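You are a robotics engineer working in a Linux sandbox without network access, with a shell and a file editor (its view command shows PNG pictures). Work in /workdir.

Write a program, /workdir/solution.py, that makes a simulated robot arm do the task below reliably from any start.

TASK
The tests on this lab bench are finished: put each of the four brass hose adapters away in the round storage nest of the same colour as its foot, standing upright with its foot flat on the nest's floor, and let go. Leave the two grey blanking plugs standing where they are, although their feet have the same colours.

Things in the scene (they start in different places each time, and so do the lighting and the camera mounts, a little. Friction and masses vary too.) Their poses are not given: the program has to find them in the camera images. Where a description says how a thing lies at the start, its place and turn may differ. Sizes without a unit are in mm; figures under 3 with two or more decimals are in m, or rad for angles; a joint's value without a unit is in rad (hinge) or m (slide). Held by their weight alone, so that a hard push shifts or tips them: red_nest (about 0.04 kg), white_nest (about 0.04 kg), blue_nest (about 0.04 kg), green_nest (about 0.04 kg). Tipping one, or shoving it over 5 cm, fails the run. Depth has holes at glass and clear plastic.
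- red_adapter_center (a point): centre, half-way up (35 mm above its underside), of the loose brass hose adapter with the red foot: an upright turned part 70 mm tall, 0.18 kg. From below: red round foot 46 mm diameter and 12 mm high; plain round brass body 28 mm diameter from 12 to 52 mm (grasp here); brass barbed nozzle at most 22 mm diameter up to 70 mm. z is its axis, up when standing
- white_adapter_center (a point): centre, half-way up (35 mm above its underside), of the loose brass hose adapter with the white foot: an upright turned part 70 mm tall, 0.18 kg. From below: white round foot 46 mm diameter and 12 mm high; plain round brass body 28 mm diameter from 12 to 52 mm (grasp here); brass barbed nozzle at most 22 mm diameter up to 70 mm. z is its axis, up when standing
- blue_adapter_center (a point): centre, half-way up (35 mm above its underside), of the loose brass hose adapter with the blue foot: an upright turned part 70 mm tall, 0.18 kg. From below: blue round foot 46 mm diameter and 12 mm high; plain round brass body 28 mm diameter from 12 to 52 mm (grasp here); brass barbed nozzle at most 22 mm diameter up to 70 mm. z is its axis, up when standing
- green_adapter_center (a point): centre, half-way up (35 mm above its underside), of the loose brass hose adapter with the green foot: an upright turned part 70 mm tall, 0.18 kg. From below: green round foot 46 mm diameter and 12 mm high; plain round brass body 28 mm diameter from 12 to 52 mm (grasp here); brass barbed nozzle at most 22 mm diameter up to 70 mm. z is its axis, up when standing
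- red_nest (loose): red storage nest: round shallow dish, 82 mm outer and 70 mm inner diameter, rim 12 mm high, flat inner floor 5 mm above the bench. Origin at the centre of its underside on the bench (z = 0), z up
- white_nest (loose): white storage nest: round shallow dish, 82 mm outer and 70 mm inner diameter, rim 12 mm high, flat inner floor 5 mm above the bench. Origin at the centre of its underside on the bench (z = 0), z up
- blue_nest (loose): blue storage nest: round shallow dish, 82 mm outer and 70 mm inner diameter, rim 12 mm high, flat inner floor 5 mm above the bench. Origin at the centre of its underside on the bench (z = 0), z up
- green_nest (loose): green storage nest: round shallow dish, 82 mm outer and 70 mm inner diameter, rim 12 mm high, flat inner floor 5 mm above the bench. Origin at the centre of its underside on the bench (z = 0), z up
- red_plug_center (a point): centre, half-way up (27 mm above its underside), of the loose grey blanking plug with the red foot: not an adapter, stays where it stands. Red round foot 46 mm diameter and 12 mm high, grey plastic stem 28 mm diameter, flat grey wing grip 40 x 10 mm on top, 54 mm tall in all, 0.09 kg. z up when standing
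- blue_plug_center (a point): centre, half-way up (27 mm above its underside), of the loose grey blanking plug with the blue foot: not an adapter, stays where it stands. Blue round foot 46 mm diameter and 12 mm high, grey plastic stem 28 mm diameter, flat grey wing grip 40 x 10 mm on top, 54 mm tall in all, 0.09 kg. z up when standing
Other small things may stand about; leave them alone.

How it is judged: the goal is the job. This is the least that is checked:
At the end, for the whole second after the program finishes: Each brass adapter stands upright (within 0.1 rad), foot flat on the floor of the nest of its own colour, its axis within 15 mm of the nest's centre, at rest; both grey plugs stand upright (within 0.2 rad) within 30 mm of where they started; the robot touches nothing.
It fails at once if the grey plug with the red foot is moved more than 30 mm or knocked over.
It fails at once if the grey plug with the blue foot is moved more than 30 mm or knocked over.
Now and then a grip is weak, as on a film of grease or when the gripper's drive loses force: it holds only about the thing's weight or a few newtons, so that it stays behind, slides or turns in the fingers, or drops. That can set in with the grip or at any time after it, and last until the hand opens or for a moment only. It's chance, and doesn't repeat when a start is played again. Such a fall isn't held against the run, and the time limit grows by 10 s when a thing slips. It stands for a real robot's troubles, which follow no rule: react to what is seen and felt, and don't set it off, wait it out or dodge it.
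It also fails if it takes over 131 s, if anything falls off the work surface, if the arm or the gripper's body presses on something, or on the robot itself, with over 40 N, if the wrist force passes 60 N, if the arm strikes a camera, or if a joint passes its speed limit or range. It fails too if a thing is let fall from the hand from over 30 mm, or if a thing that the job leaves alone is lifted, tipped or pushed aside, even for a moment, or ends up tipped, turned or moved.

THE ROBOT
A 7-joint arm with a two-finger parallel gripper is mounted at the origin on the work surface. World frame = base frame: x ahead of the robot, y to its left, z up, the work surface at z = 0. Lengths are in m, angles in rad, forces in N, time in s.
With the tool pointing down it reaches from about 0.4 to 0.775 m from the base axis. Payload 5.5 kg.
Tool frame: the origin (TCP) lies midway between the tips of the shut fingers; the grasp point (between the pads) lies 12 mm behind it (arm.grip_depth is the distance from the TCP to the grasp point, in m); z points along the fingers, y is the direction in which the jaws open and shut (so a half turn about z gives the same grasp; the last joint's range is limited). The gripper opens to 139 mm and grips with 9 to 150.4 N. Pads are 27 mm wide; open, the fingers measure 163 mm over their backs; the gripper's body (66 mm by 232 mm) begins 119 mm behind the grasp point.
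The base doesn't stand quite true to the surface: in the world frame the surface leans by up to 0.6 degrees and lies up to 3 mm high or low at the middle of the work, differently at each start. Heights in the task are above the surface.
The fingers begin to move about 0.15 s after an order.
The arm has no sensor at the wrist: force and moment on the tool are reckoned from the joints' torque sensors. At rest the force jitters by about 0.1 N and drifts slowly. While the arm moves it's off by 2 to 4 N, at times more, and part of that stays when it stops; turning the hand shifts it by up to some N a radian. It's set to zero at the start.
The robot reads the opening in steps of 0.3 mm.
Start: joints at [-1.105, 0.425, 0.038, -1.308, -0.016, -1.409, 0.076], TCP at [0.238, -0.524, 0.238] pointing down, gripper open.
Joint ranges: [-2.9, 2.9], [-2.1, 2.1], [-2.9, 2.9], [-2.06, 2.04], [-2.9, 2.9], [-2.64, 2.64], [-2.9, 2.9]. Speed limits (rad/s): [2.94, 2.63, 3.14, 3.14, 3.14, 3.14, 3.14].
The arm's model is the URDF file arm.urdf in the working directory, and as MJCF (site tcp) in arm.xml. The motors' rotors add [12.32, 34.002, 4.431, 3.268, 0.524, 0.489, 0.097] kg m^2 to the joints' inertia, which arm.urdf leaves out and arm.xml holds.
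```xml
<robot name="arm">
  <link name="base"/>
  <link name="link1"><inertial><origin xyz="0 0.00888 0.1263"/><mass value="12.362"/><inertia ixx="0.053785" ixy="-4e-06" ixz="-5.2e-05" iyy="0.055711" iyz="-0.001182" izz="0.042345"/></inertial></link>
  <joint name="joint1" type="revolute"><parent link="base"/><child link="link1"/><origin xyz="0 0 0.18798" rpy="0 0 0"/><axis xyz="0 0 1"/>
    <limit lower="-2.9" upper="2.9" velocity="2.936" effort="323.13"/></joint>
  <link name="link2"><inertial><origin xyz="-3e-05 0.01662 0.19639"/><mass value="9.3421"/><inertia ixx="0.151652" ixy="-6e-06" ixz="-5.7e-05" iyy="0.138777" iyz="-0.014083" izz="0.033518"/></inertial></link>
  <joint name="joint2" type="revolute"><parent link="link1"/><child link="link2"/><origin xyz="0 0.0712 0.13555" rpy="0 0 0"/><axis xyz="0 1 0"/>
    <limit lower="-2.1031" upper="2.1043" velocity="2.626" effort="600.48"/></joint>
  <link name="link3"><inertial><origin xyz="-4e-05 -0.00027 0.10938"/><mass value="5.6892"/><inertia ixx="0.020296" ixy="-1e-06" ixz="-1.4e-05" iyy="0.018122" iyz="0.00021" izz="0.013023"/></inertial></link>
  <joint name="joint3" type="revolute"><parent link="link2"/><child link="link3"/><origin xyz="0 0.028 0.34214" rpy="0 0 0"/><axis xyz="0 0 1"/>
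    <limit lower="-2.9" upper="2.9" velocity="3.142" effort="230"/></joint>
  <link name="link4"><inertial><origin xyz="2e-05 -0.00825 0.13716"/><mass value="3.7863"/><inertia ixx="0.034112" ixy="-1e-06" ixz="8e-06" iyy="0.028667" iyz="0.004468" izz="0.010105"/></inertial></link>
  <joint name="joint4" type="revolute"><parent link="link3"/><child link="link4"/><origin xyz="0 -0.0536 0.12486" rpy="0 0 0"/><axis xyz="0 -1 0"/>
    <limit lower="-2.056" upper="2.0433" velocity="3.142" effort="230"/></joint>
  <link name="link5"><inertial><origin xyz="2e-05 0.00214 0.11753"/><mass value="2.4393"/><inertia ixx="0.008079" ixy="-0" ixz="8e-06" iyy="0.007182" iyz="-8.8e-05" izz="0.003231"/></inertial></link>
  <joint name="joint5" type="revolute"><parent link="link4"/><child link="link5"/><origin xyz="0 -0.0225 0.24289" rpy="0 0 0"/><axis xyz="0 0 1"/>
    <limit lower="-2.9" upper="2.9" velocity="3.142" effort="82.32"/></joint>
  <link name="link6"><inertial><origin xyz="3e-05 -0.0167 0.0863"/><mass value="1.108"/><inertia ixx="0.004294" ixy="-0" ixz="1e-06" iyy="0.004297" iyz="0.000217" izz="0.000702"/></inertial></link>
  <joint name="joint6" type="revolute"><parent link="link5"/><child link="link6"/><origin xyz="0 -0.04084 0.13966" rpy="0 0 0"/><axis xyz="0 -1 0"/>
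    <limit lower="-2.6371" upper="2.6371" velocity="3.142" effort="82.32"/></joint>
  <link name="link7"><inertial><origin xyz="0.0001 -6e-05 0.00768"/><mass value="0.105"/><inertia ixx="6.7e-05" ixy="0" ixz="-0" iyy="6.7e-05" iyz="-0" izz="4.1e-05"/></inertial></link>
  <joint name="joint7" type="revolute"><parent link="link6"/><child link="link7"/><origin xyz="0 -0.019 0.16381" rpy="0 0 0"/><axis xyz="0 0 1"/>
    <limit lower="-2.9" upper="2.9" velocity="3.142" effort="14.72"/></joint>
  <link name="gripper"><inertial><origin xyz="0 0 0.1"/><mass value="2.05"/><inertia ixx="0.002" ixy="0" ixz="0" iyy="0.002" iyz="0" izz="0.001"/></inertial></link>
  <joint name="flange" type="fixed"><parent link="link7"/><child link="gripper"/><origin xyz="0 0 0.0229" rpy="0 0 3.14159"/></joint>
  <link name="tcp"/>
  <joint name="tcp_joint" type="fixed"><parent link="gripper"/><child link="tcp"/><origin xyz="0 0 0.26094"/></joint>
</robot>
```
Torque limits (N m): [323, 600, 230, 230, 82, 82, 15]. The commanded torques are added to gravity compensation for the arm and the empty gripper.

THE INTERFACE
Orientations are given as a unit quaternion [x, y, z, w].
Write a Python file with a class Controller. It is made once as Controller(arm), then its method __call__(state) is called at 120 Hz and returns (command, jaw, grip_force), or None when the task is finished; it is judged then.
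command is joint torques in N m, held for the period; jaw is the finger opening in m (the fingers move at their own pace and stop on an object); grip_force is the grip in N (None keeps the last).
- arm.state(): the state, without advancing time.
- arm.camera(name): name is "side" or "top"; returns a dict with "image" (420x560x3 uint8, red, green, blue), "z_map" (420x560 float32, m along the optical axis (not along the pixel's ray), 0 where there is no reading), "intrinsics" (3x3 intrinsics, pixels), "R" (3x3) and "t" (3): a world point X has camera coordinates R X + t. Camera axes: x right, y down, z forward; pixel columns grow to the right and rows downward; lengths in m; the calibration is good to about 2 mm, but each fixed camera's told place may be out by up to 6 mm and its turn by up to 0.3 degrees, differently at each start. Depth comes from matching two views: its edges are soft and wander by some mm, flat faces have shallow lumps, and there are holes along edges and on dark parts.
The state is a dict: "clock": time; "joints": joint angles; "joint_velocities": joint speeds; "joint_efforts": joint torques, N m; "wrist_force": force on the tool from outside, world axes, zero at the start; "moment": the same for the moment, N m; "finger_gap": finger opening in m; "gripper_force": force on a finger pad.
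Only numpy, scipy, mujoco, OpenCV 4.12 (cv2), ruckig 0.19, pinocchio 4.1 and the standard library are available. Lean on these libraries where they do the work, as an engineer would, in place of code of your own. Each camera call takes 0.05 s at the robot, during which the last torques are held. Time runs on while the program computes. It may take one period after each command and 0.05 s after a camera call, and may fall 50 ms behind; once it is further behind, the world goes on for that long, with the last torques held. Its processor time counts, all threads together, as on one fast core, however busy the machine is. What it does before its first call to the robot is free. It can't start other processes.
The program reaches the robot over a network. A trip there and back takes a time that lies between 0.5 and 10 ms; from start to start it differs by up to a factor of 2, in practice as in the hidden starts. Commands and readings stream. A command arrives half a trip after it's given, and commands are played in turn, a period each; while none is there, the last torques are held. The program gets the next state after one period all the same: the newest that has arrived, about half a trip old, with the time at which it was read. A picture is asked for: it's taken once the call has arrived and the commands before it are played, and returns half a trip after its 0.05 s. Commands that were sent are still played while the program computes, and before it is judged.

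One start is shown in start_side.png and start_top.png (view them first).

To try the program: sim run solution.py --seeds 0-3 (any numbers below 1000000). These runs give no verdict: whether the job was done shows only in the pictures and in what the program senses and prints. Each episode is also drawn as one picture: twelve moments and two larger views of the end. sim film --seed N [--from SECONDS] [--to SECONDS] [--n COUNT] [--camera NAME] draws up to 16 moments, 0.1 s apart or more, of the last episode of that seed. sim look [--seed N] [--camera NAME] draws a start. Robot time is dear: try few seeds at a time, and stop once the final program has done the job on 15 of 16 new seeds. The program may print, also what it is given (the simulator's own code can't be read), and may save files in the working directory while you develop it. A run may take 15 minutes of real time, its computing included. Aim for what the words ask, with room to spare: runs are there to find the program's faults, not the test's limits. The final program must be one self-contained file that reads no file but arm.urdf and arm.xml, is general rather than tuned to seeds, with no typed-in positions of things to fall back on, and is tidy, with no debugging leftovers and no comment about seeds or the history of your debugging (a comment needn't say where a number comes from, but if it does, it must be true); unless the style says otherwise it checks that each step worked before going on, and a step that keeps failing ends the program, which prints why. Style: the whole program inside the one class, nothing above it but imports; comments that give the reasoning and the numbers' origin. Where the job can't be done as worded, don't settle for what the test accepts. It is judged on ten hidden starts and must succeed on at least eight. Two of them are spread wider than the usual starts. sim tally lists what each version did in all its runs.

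View /workdir/start_side.png

View /workdir/start_top.png

```bash
cd /workdir; ls -la; cat arm.xml; sim --help; nproc; python -V
```

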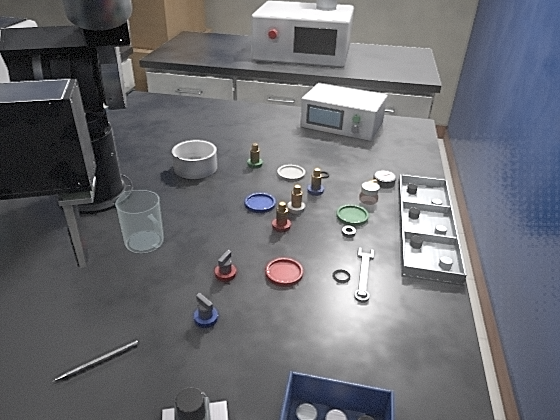

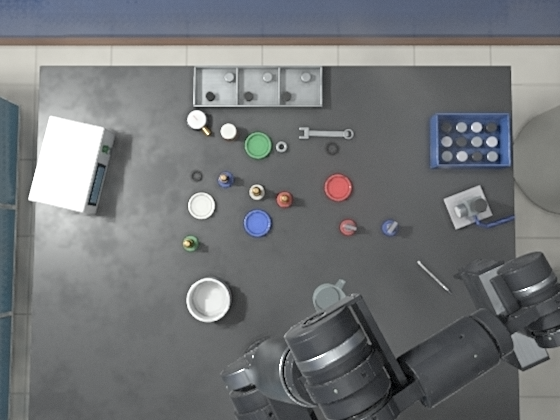

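```text
total 668
drwxr-xr-x  3 agent agent   4096 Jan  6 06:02 .
drwxr-xr-x 23 root  root    4096 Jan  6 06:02 ..
-rw-r--r--  1 agent agent   3478 Jan  1  1970 arm.urdf
-rw-r--r--  1 agent agent   2420 Jan  1  1970 arm.xml
drwxr-xr-x  2 agent agent   4096 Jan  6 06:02 pics
-rw-r--r--  1 agent agent 367847 Jan  1  1970 start_side.png
-rw-r--r--  1 agent agent 292850 Jan  1  1970 start_top.png
<mujoco model="arm">
  <compiler angle="radian" eulerseq="XYZ"/>
  <worldbody>
    <body name="link1" pos="0 0 0.18798" euler="0 0 0">
      <joint name="joint1" axis="0 0 1" range="-2.9 2.9" armature="12.3"/>
      <inertial pos="0 0.00888 0.1263" mass="12.362" fullinertia="0.053785 0.055711 0.042345 -4e-06 -5.2e-05 -0.001182"/>
      <body name="link2" pos="0 0.0712 0.13555" euler="0 0 0">
        <joint name="joint2" axis="0 1 0" range="-2.1031 2.1043" armature="34"/>
        <inertial pos="-3e-05 0.01662 0.19639" mass="9.3421" fullinertia="0.151652 0.138777 0.033518 -6e-06 -5.7e-05 -0.014083"/>
        <body name="link3" pos="0 0.028 0.34214" euler="0 0 0">
          <joint name="joint3" axis="0 0 1" range="-2.9 2.9" armature="4.43"/>
          <inertial pos="-4e-05 -0.00027 0.10938" mass="5.6892" fullinertia="0.020296 0.018122 0.013023 -1e-06 -1.4e-05 0.00021"/>
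          <body name="link4" pos="0 -0.0536 0.12486" euler="0 0 0">
            <joint name="joint4" axis="0 -1 0" range="-2.056 2.0433" armature="3.27"/>
            <inertial pos="2e-05 -0.00825 0.13716" mass="3.7863" fullinertia="0.034112 0.028667 0.010105 -1e-06 8e-06 0.004468"/>
            <body name="link5" pos="0 -0.0225 0.24289" euler="0 0 0">
              <joint name="joint5" axis="0 0 1" range="-2.9 2.9" armature="0.524"/>
              <inertial pos="2e-05 0.00214 0.11753" mass="2.4393" fullinertia="0.008079 0.007182 0.003231 -0 8e-06 -8.8e-05"/>
              <body name="link6" pos="0 -0.04084 0.13966" euler="0 0 0">
                <joint name="joint6" axis="0 -1 0" range="-2.6371 2.6371" armature="0.489"/>
                <inertial pos="3e-05 -0.0167 0.0863" mass="1.108" fullinertia="0.004294 0.004297 0.000702 -0 1e-06 0.000217"/>
                <body name="link7" pos="0 -0.019 0.16381" euler="0 0 0">
                  <joint name="joint7" axis="0 0 1" range="-2.9 2.9" armature="0.0973"/>
                  <inertial pos="0.0001 -6e-05 0.00768" mass="0.105" fullinertia="6.7e-05 6.7e-05 4.1e-05 0 -0 -0"/>
                  <body name="gripper" pos="0 0 0.0229" euler="0 0 3.14159">
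                    <inertial pos="0 0 0.100" mass="2.05" diaginertia="0.002 0.002 0.001"/>
                    <site name="tcp" pos="0 0 0.26094"/>
                  </body>
                </body>
              </body>
            </body>
          </body>
        </body>
      </body>
    </body>
  </worldbody>
</mujoco>usage: sim [-h] {run,look,film,tally} ...

positional arguments:
  {run,look,film,tally}

options:
  -h, --help            show this help message and exit
4
Python 3.13.15
```

```bash
cd /workdir; for c in run look film tally; do sim $c --help; done; for s in 1 2 3 4 5 6; do sim look --seed $s --camera top; done; ls pics
```

```text
usage: sim run [-h] [--seeds SEEDS] [--film] program

positional arguments:
  program

options:
  -h, --help     show this help message and exit
  --seeds SEEDS
  --film
usage: sim look [-h] [--seed SEED] [--camera CAMERA]

options:
  -h, --help       show this help message and exit
  --seed SEED
  --camera CAMERA
usage: sim film [-h] [--seed SEED] [--from START] [--to STOP] [--n N]
                [--camera CAMERA]

options:
  -h, --help       show this help message and exit
  --seed SEED
  --from START
  --to STOP
  --n N
  --camera CAMERA
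usage: sim tally [-h] [program]

positional arguments:
  program

options:
  -h, --help  show this help message and exit
picture: /workdir/pics/look_1.png
picture: /workdir/pics/look_2.png
picture: /workdir/pics/look_3.png
picture: /workdir/pics/look_4.png
picture: /workdir/pics/look_5.png
picture: /workdir/pics/look_6.png
look_1.png
look_2.png
look_3.png
look_4.png
look_5.png
look_6.png
```

```bash
cd /workdir; python -c "
import cv2,numpy as np
I=[cv2.imread(f'pics/look_{i}.png') for i in range(1,7)]
print(I[0].shape)
cv2.imwrite('m.png',np.vstack([np.hstack(I[:3]),np.hstack(I[3:])]))"
cat > grab.py <<'E'
import numpy as np, pickle, time, os
class Controller:
    def __init__(s, arm):
        s.arm=arm
        d={'state':arm.state()}
        for k in range(3):
            for n in ('top','side'): d[n+str(k)]=arm.camera(n)
        print(d['state'], arm.grip_depth, [a for a in dir(arm) if a[0]!='_'])
        import glob
        tag='%.5f'%d['top0']['t'][0]
        pickle.dump(d,open('data/g_%s.pkl'%tag,'wb')); print(tag, os.getcwd())
    def __call__(s, st): return None
E
mkdir -p data; time sim run grab.py --seeds 0-3
```

View /workdir/m.png

```text
(420, 560, 3)
seed 0: ran (1.72 s, 0.11 s of it while the program computed)
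  peaks (forces smoothed over 0.04 s; joint_speed as a share of its limit): {'wrist_N': 0.06, 'joint_speed': 0.0}
  printed:
    {'clock': 0.0, 'joints': array([-1.10540035,  0.42539171,  0.03767352, -1.3089785 , -0.01553886,
           -1.40881117,  0.07640532]), 'joint_velocities': array([-2.18159229e-03, -9.04378916e-04, -1.79827541e-03, -7.15977618e-05,
            1.02458912e-03,  3.34307574e-03,  3.29841945e-04]), 'joint_efforts': array([-2.24408552e-01, -6.14257484e+01, -3.08423722e+00,  2.58391892e+01,
           -1.85813830e+00,  2.27979532e-02,  7.71289241e-03]), 'wrist_force': array([0., 0., 0.]), 'moment': array([-0.00165366, -0.00106965, -0.00248737]), 'gripper_force': 0.0, 'finger_gap': 0.138684} 0.0115 ['MotionError', 'camera', 'grip_depth', 'state']
    -0.02451 /workdir
seed 1: ran (1.69 s, 0.07 s of it while the program computed)
  peaks (forces smoothed over 0.04 s; joint_speed as a share of its limit): {'wrist_N': 0.05, 'joint_speed': 0.0}
  printed:
    {'clock': 0.0, 'joints': array([-1.10540348,  0.4253958 ,  0.03766287, -1.30898197, -0.0155483 ,
           -1.40880074,  0.07639845]), 'joint_velocities': array([-1.86468847e-03, -9.95027781e-05,  2.33698631e-03,  1.80318850e-03,
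            1.29693923e-03,  1.69720536e-03,  9.52116791e-04]), 'joint_efforts': array([ 4.22826838e-01, -6.15395281e+01, -2.81261176e+00,  2.58301885e+01,
           -1.77740553e+00,  1.52598306e-02,  7.68600707e-03]), 'wrist_force': array([0., 0., 0.]), 'moment': array([ 0.00245456, -0.00561593,  0.00166153]), 'gripper_force': 0.0, 'finger_gap': 0.138684} 0.0115 ['MotionError', 'camera', 'grip_depth', 'state']
    -0.00362 /workdir
seed 2: ran (1.69 s, 0.07 s of it while the program computed)
  peaks (forces smoothed over 0.04 s; joint_speed as a share of its limit): {'wrist_N': 0.05, 'joint_speed': 0.0}
  printed:
    {'clock': 0.0, 'joints': array([-1.10539056,  0.42539465,  0.03767322, -1.30897957, -0.01553939,
           -1.40879962,  0.0764011 ]), 'joint_velocities': array([ 0.00133669,  0.00076514,  0.00129552, -0.00165047,  0.00102871,
            0.00059041,  0.00028233]), 'joint_efforts': array([-3.75900636e-01, -6.14004759e+01, -3.15843898e+00,  2.58439417e+01,
           -1.87284266e+00,  2.53293308e-02, -1.42543146e-03]), 'wrist_force': array([0., 0., 0.]), 'moment': array([ 0.00061817,  0.00322505, -0.00175648]), 'gripper_force': 0.0, 'finger_gap': 0.138684} 0.0115 ['MotionError', 'camera', 'grip_depth', 'state']
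    -0.03513 /workdir
seed 3: ran (1.62 s)
  peaks (forces smoothed over 0.04 s; joint_speed as a share of its limit): {'wrist_N': 0.04, 'joint_speed': 0.0}
  printed:
    {'clock': 0.0, 'joints': array([-1.1053915 ,  0.42539846,  0.03767462, -1.30897811, -0.01552577,
           -1.40879989,  0.07640214]), 'joint_velocities': array([ 2.05307310e-04,  1.19283995e-03, -4.31201393e-04, -1.14533544e-03,
           -2.12920234e-05, -1.27008718e-03, -1.45573126e-06]), 'joint_efforts': array([-5.86176262e-01, -6.18882081e+01, -3.35805555e+00,  2.57562199e+01,
           -1.90901152e+00, -2.17120916e-02,  9.21418033e-03]), 'wrist_force': array([0., 0., 0.]), 'moment': array([-0.00163362, -0.00227102, -0.00347279]), 'gripper_force': 0.0, 'finger_gap': 0.138684} 0.0115 ['MotionError', 'camera', 'grip_depth', 'state']
    -0.01608 /workdir
4 run

real	0m27.216s
user	0m0.039s
sys	0m0.022s
```

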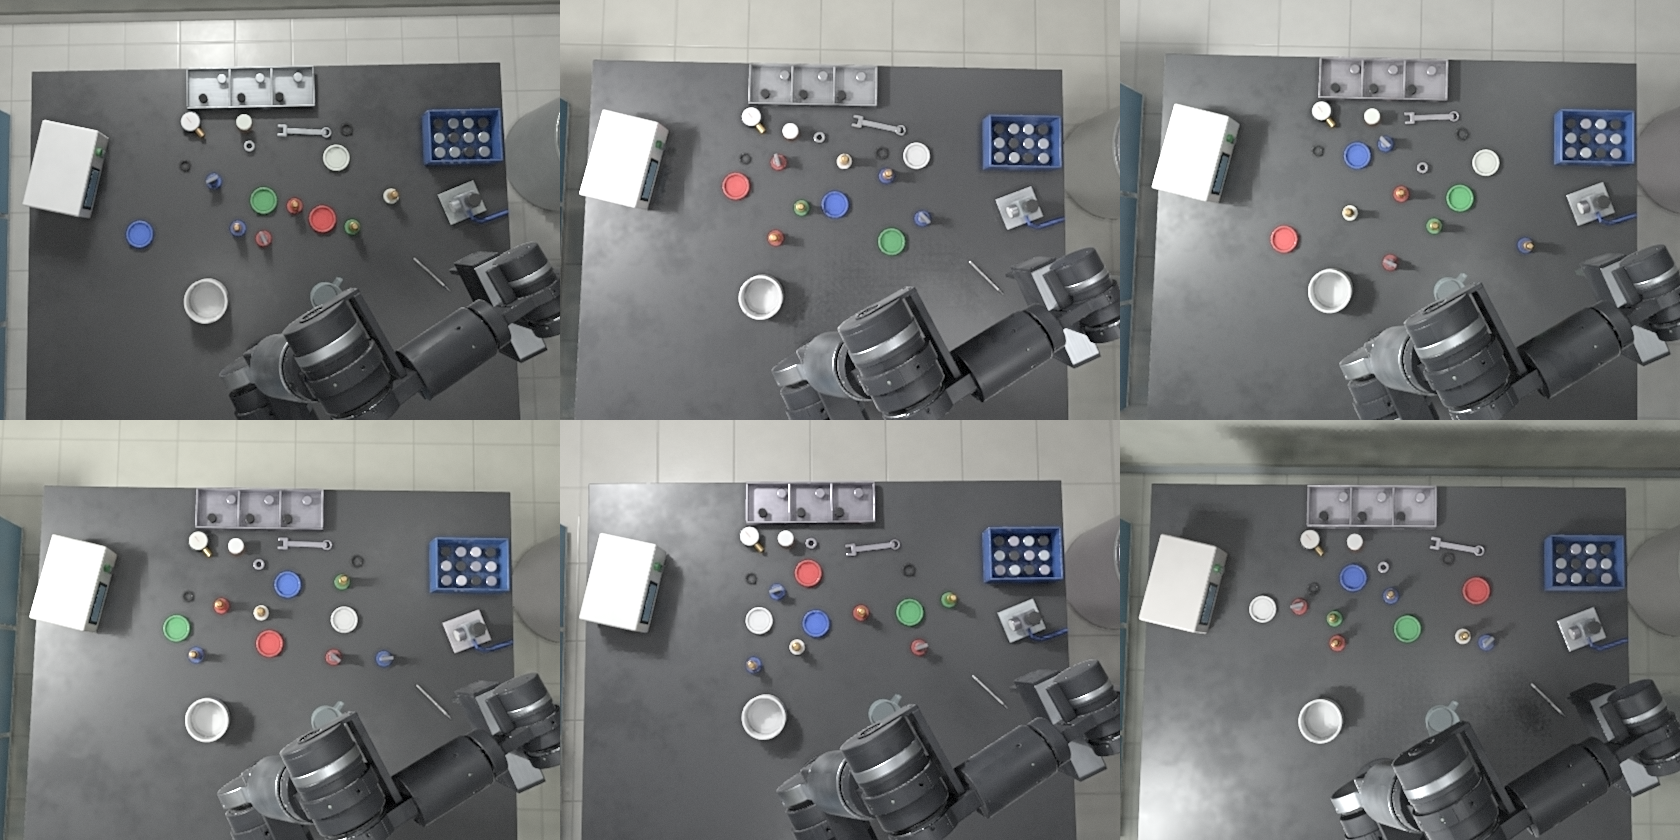

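```bash
cd /workdir; mv data/g_-0.02451.pkl data/g0.pkl; mv data/g_-0.00362.pkl data/g1.pkl; mv data/g_-0.03513.pkl data/g2.pkl; mv data/g_-0.01608.pkl data/g3.pkl
cat > v.py <<'E'
import pickle,numpy as np,cv2
np.set_printoptions(precision=4,suppress=True)
def cloud(c):
    K,R,t=c['intrinsics'],c['R'],c['t']; z=c['z_map']
    v,u=np.mgrid[:420,:560]
    P=np.stack([(u-K[0,2])/K[0,0]*z,(v-K[1,2])/K[1,1]*z,z],-1)
    return (P-t)@R
for s in range(4):
  d=pickle.load(open(f'data/g{s}.pkl','rb'))
  rows=[]
  for n in('top','side'):
    c=d[n+'0']; 
    if s==0: print(c['intrinsics'],c['R'])
    print(n,-c['R'].T@c['t'])
    W=cloud(c)
    m=(c['z_map']>0)&(abs(W[...,2])<0.02)&(W[...,0]>.3)&(W[...,0]<.8)&(abs(W[...,1])<.45)
    P=W[m]
    for th in (.01,.005,.004):
        A=np.c_[P[:,:2]-[.55,0],np.ones(len(P))];k=np.linalg.lstsq(A,P[:,2],rcond=None)[0]; r=P[:,2]-A@k; P=P[abs(r)<th]
    print(' plane',k,r.std(),'temporal',np.std((d[n+'1']['z_map']-c['z_map'])[m&(d[n+'1']['z_map']>0)]))
    h=W[...,2]-(W[...,:2]-[.55,0])@k[:2]-k[2]
    H=cv2.applyColorMap(np.clip((h+.01)/.09*255,0,255).astype('u1'),cv2.COLORMAP_TURBO);H[c['z_map']==0]=0
    sl=np.s_[100:290,120:420] if n=='top' else np.s_[140:330,130:430]
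    rows.append(np.hstack([cv2.resize(x[sl],None,fx=3,fy=3,interpolation=cv2.INTER_NEAREST) for x in (c['image'][...,::-1],H)]))
  cv2.imwrite(f'v{s}.png',np.vstack(rows))
E
python v.py
```

View /workdir/v0.png

View /workdir/v1.png

```text
[[540.2585   0.     275.9293]
 [  0.     540.2585 200.929 ]
 [  0.       0.       1.    ]] [[-0.0074 -1.     -0.0045]
 [-0.9972  0.0077 -0.0749]
 [ 0.075   0.004  -0.9972]]
top [ 0.3914 -0.0349  1.6621]
 plane [0.001  0.0067 0.008 ] 0.0026278940104140004 temporal 0.005753543
[[461.695    0.     268.8195]
 [  0.     461.695  203.3362]
 [  0.       0.       1.    ]] [[ 0.984   0.1782  0.009 ]
 [ 0.1049 -0.5367 -0.8372]
 [-0.1444  0.8248 -0.5467]]
side [ 0.6777 -0.9652  0.6783]
 plane [-0.004   0.008   0.0022] 0.0018056707225358576 temporal 0.0035050127
top [ 0.3866 -0.0145  1.6821]
 plane [-0.0101  0.0035 -0.0022] 0.0026710814193603937 temporal 0.006011724
side [ 0.6826 -0.9464  0.6954]
 plane [-0.0103 -0.0021 -0.0036] 0.0018192633098100541 temporal 0.0035475462
top [ 0.381  -0.0107  1.6873]
 plane [0.0057 0.0068 0.0046] 0.00267030486232199 temporal 0.00595247
side [ 0.6726 -0.9487  0.7119]
 plane [0.0063 0.0087 0.0002] 0.001905389053666117 temporal 0.0035246655
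top [ 0.3813 -0.0198  1.6832]
 plane [ 0.0107 -0.0015 -0.0011] 0.0026673041067400553 temporal 0.0059751873
side [ 0.6504 -0.9395  0.6781]
 plane [ 0.0109 -0.0027 -0.007 ] 0.0017821112141951881 temporal 0.0034608315
```

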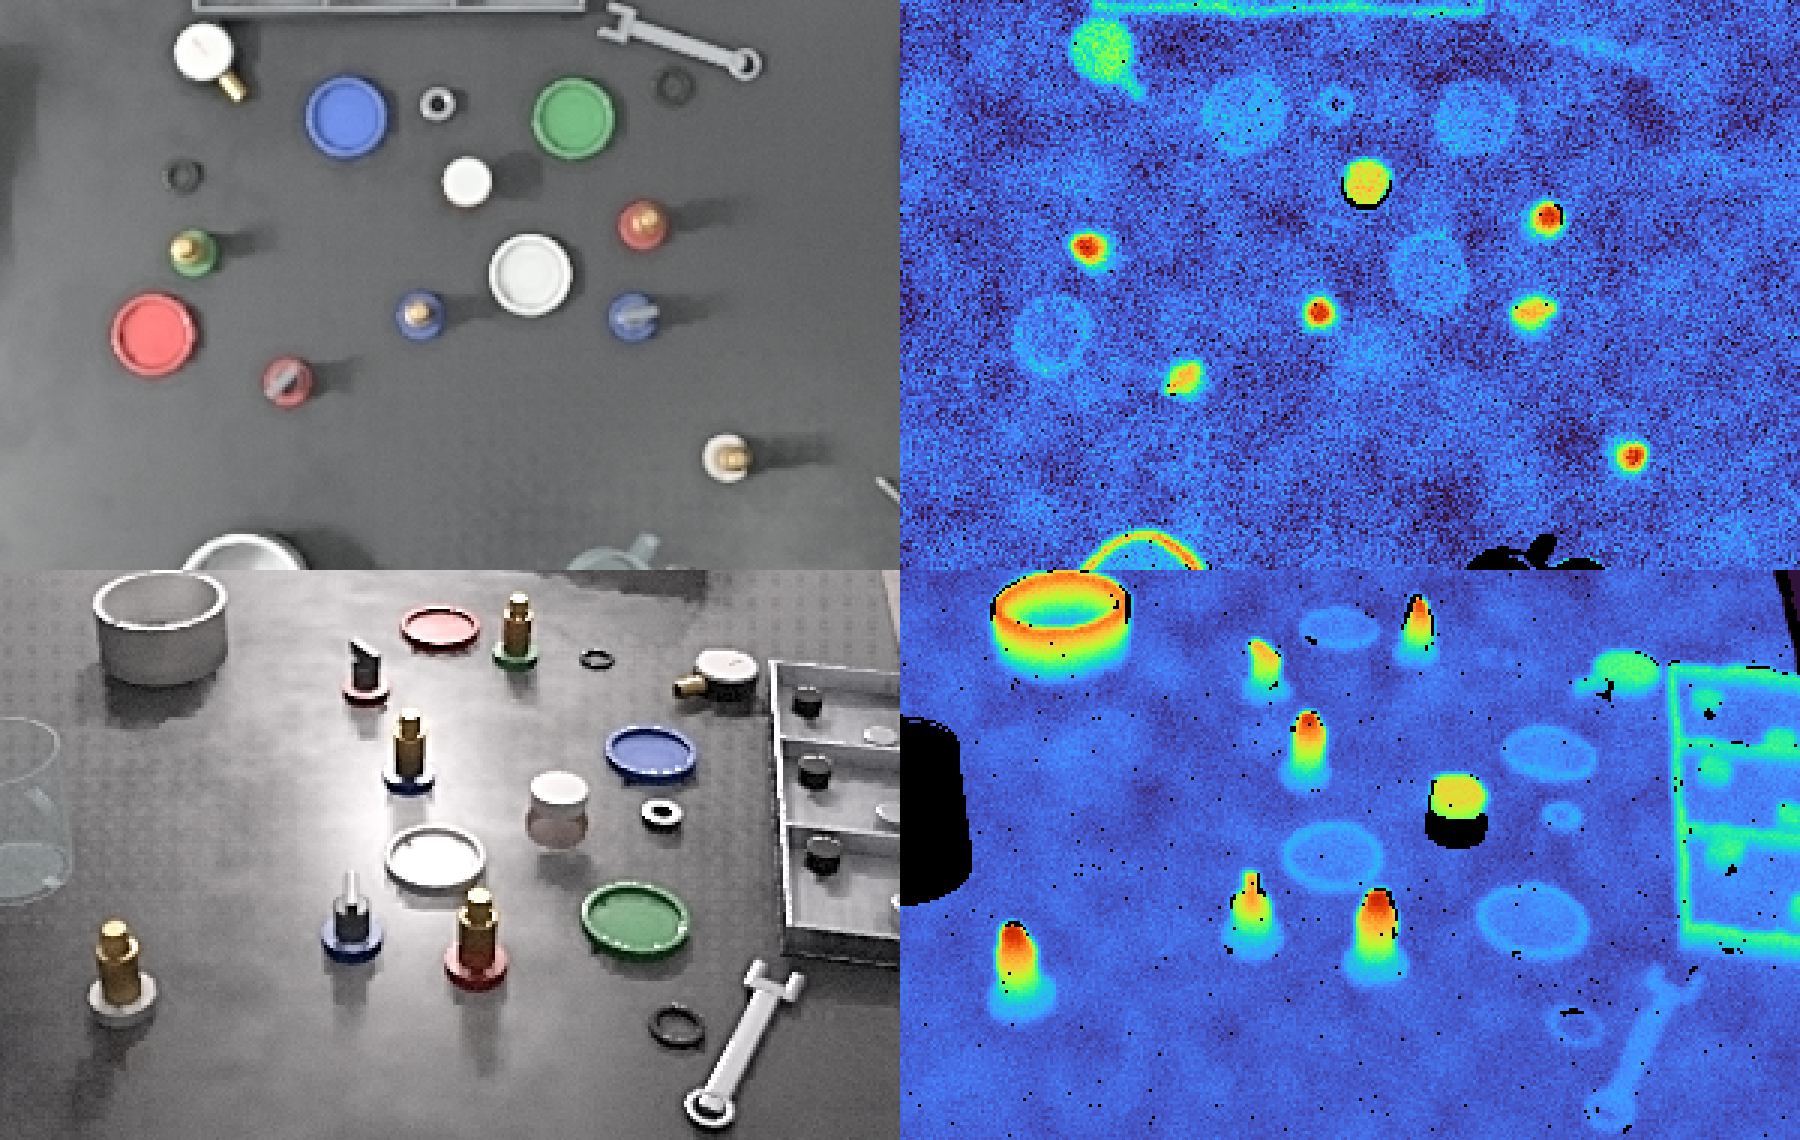

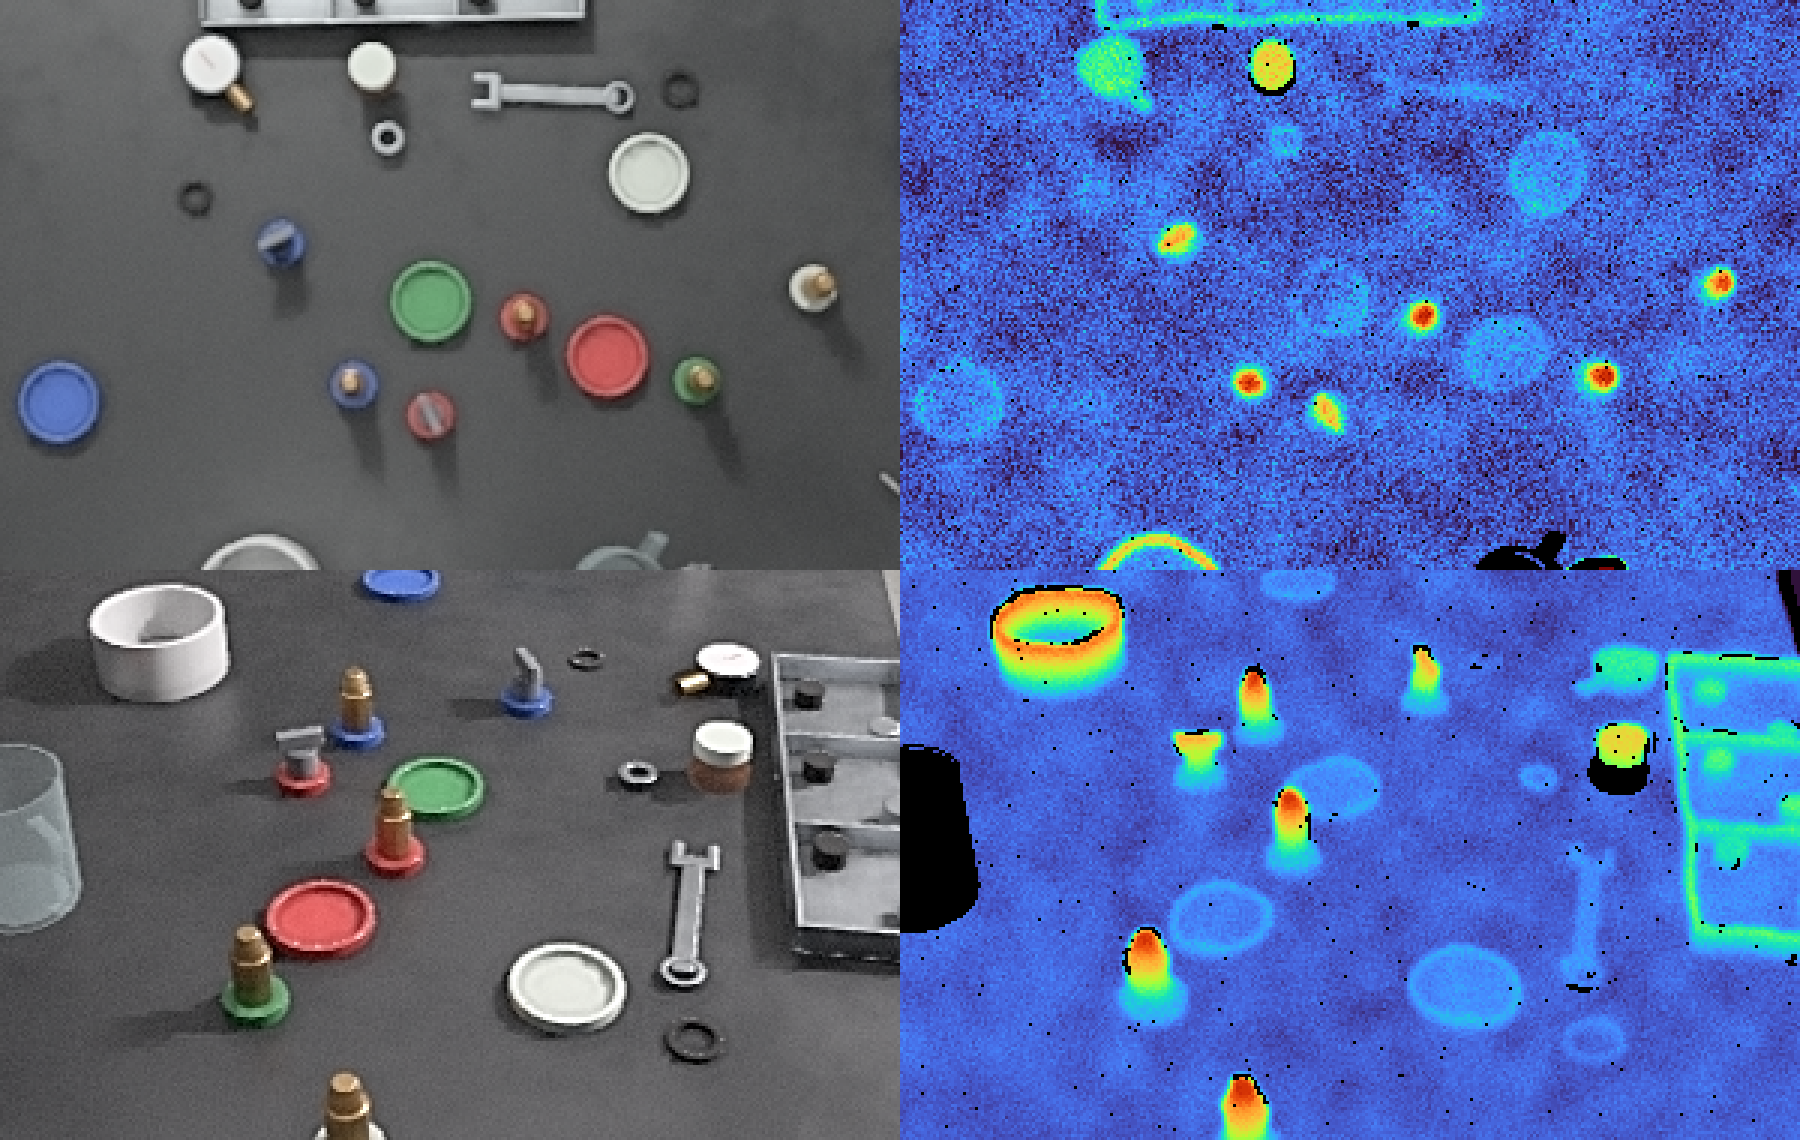

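```bash
cd /workdir; cat > probe.py <<'E'
import numpy as np, mujoco, pickle
from scipy.spatial.transform import Rotation as Rot
class Controller:
    DT=1/120
    def __init__(s, arm):
        s.arm=arm; s.m=mujoco.MjModel.from_xml_path('arm.xml'); s.m.opt.gravity[:]=0; s.d=mujoco.MjData(s.m)
        s.st=arm.state(); s.q=s.st['joints'].copy(); s.qd=np.zeros(7); s.qdd=np.zeros(7); s.I=np.zeros(7)
        s.q0=s.q.copy(); s.jaw=.139; s.log=[]; s.pics=[]; s.g=s.run()
    def fk(s,q):
        s.d.qpos[:]=q; mujoco.mj_kinematics(s.m,s.d); mujoco.mj_comPos(s.m,s.d)
        return s.d.site_xpos[0].copy(), s.d.site_xmat[0].reshape(3,3).copy()
    def ik(s,p,R,q,n=3):
        J=np.zeros((6,7)); q=q.copy()
        for _ in range(n):
            a,B=s.fk(q); mujoco.mj_jacSite(s.m,s.d,J[:3],J[3:],0)
            e=np.r_[p-a,Rot.from_matrix(R@B.T).as_rotvec()]
            q+=J.T@np.linalg.solve(J@J.T+1e-6*np.eye(6),e)
        return q
    def down(s,yaw): return Rot.from_euler('z',yaw).as_matrix()@np.diag([-1.,1,-1])
    def move(s,p,R,T):
        p0,R0=s.fk(s.q); w=Rot.from_matrix(R@R0.T).as_rotvec(); N=int(T/s.DT)
        for i in range(1,N+1):
            u=i/N; u=u**3*(10-15*u+6*u*u)
            q=s.ik(p0+u*(np.array(p)-p0),Rot.from_rotvec(w*u).as_matrix()@R0,s.q)
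            qd=(q-s.q)/s.DT; s.qdd=(qd-s.qd)/s.DT; s.qd=qd; s.q=q
            yield
        s.qd=np.zeros(7); s.qdd=np.zeros(7)
    def wait(s,T):
        for _ in range(int(T/s.DT)): yield
    def snap(s):
        yield from s.wait(.6)
        s.pics.append(dict(st=s.st,fk=s.fk(s.st['joints']),side=s.arm.camera('side'),top=s.arm.camera('top')))
        yield from s.wait(.1)
    def run(s):
        print(s.fk(s.q))
        yield from s.move([.55,-.2,.24],s.down(0),2); yield from s.snap()
        yield from s.move([.55,-.2,.12],s.down(np.pi/2),1.5); yield from s.snap()
        s.jaw=.06; yield from s.snap()
        s.jaw=0; yield from s.wait(.5); yield from s.snap()
        yield from s.move([.55,-.2,.12],s.down(0),1.5); yield from s.snap()
        yield from s.move([.55,-.2,.12],s.down(-np.pi/2),1.5); yield from s.snap()
        yield from s.move([.55,.2,.12],s.down(-np.pi/2),1.5); yield from s.snap()
        t=s.st['clock']
        import time
        t0=time.process_time()
        while time.process_time()-t0<.5: pass
        yield from s.wait(.5)
        pickle.dump((s.log,s.pics),open('data/probe.pkl','wb'))
    def __call__(s,st):
        s.st=st
        try: next(s.g)
        except StopIteration: return None
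        q,v=st['joints'],st['joint_velocities']
        s.d.qpos[:]=q; s.d.qvel[:]=s.qd; mujoco.mj_forward(s.m,s.d); M=np.zeros((7,7)); mujoco.mj_fullM(s.m,s.d,M) if False else None
        e=s.q-s.qd*s.DT*1.5-q; w=22
        s.I+=e*s.DT
        a=s.qdd+w*w*e+1.6*w*(s.qd-s.qdd*s.DT-v)+w*w*4*s.I
        tau=np.zeros(7); mujoco.mj_mulM(s.m,s.d,tau,a); tau+=s.d.qfrc_bias
        s.log.append(np.r_[st['clock'],q,v,s.q,s.qd,tau,st['wrist_force'],st['finger_gap'],st['gripper_force'],s.fk(q)[0],s.fk(s.q-s.qd*s.DT*1.5)[0],st['moment']])
        return tau,s.jaw,40
E
sim run probe.py --seeds 1; python -c "import matplotlib; print('mpl')"; python -c "import mujoco;print(mujoco.__version__)"
```

```text
seed 1: ran (16.15 s, 0.22 s of it while the program computed)
  peaks (forces smoothed over 0.04 s; joint_speed as a share of its limit): {'wrist_N': 2.25, 'joint_speed': 0.83}
  printed:
    (array([ 0.23741217, -0.52326304,  0.23787361]), array([[ 4.13080167e-01, -9.10694555e-01, -4.51701118e-04],
           [-9.10693723e-01, -4.13080402e-01,  1.23434430e-03],
           [-1.31069951e-03, -9.85217774e-05, -9.99999136e-01]]))
seed 1 drawn, picture: /workdir/pics/film_5_1.png
1 run
3.10.0
Traceback (most recent call last):
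  File "<string>", line 1, in <module>
    import matplotlib; print('mpl')
    ^^^^^^^^^^^^^^^^^
ModuleNotFoundError: No module named 'matplotlib'
```

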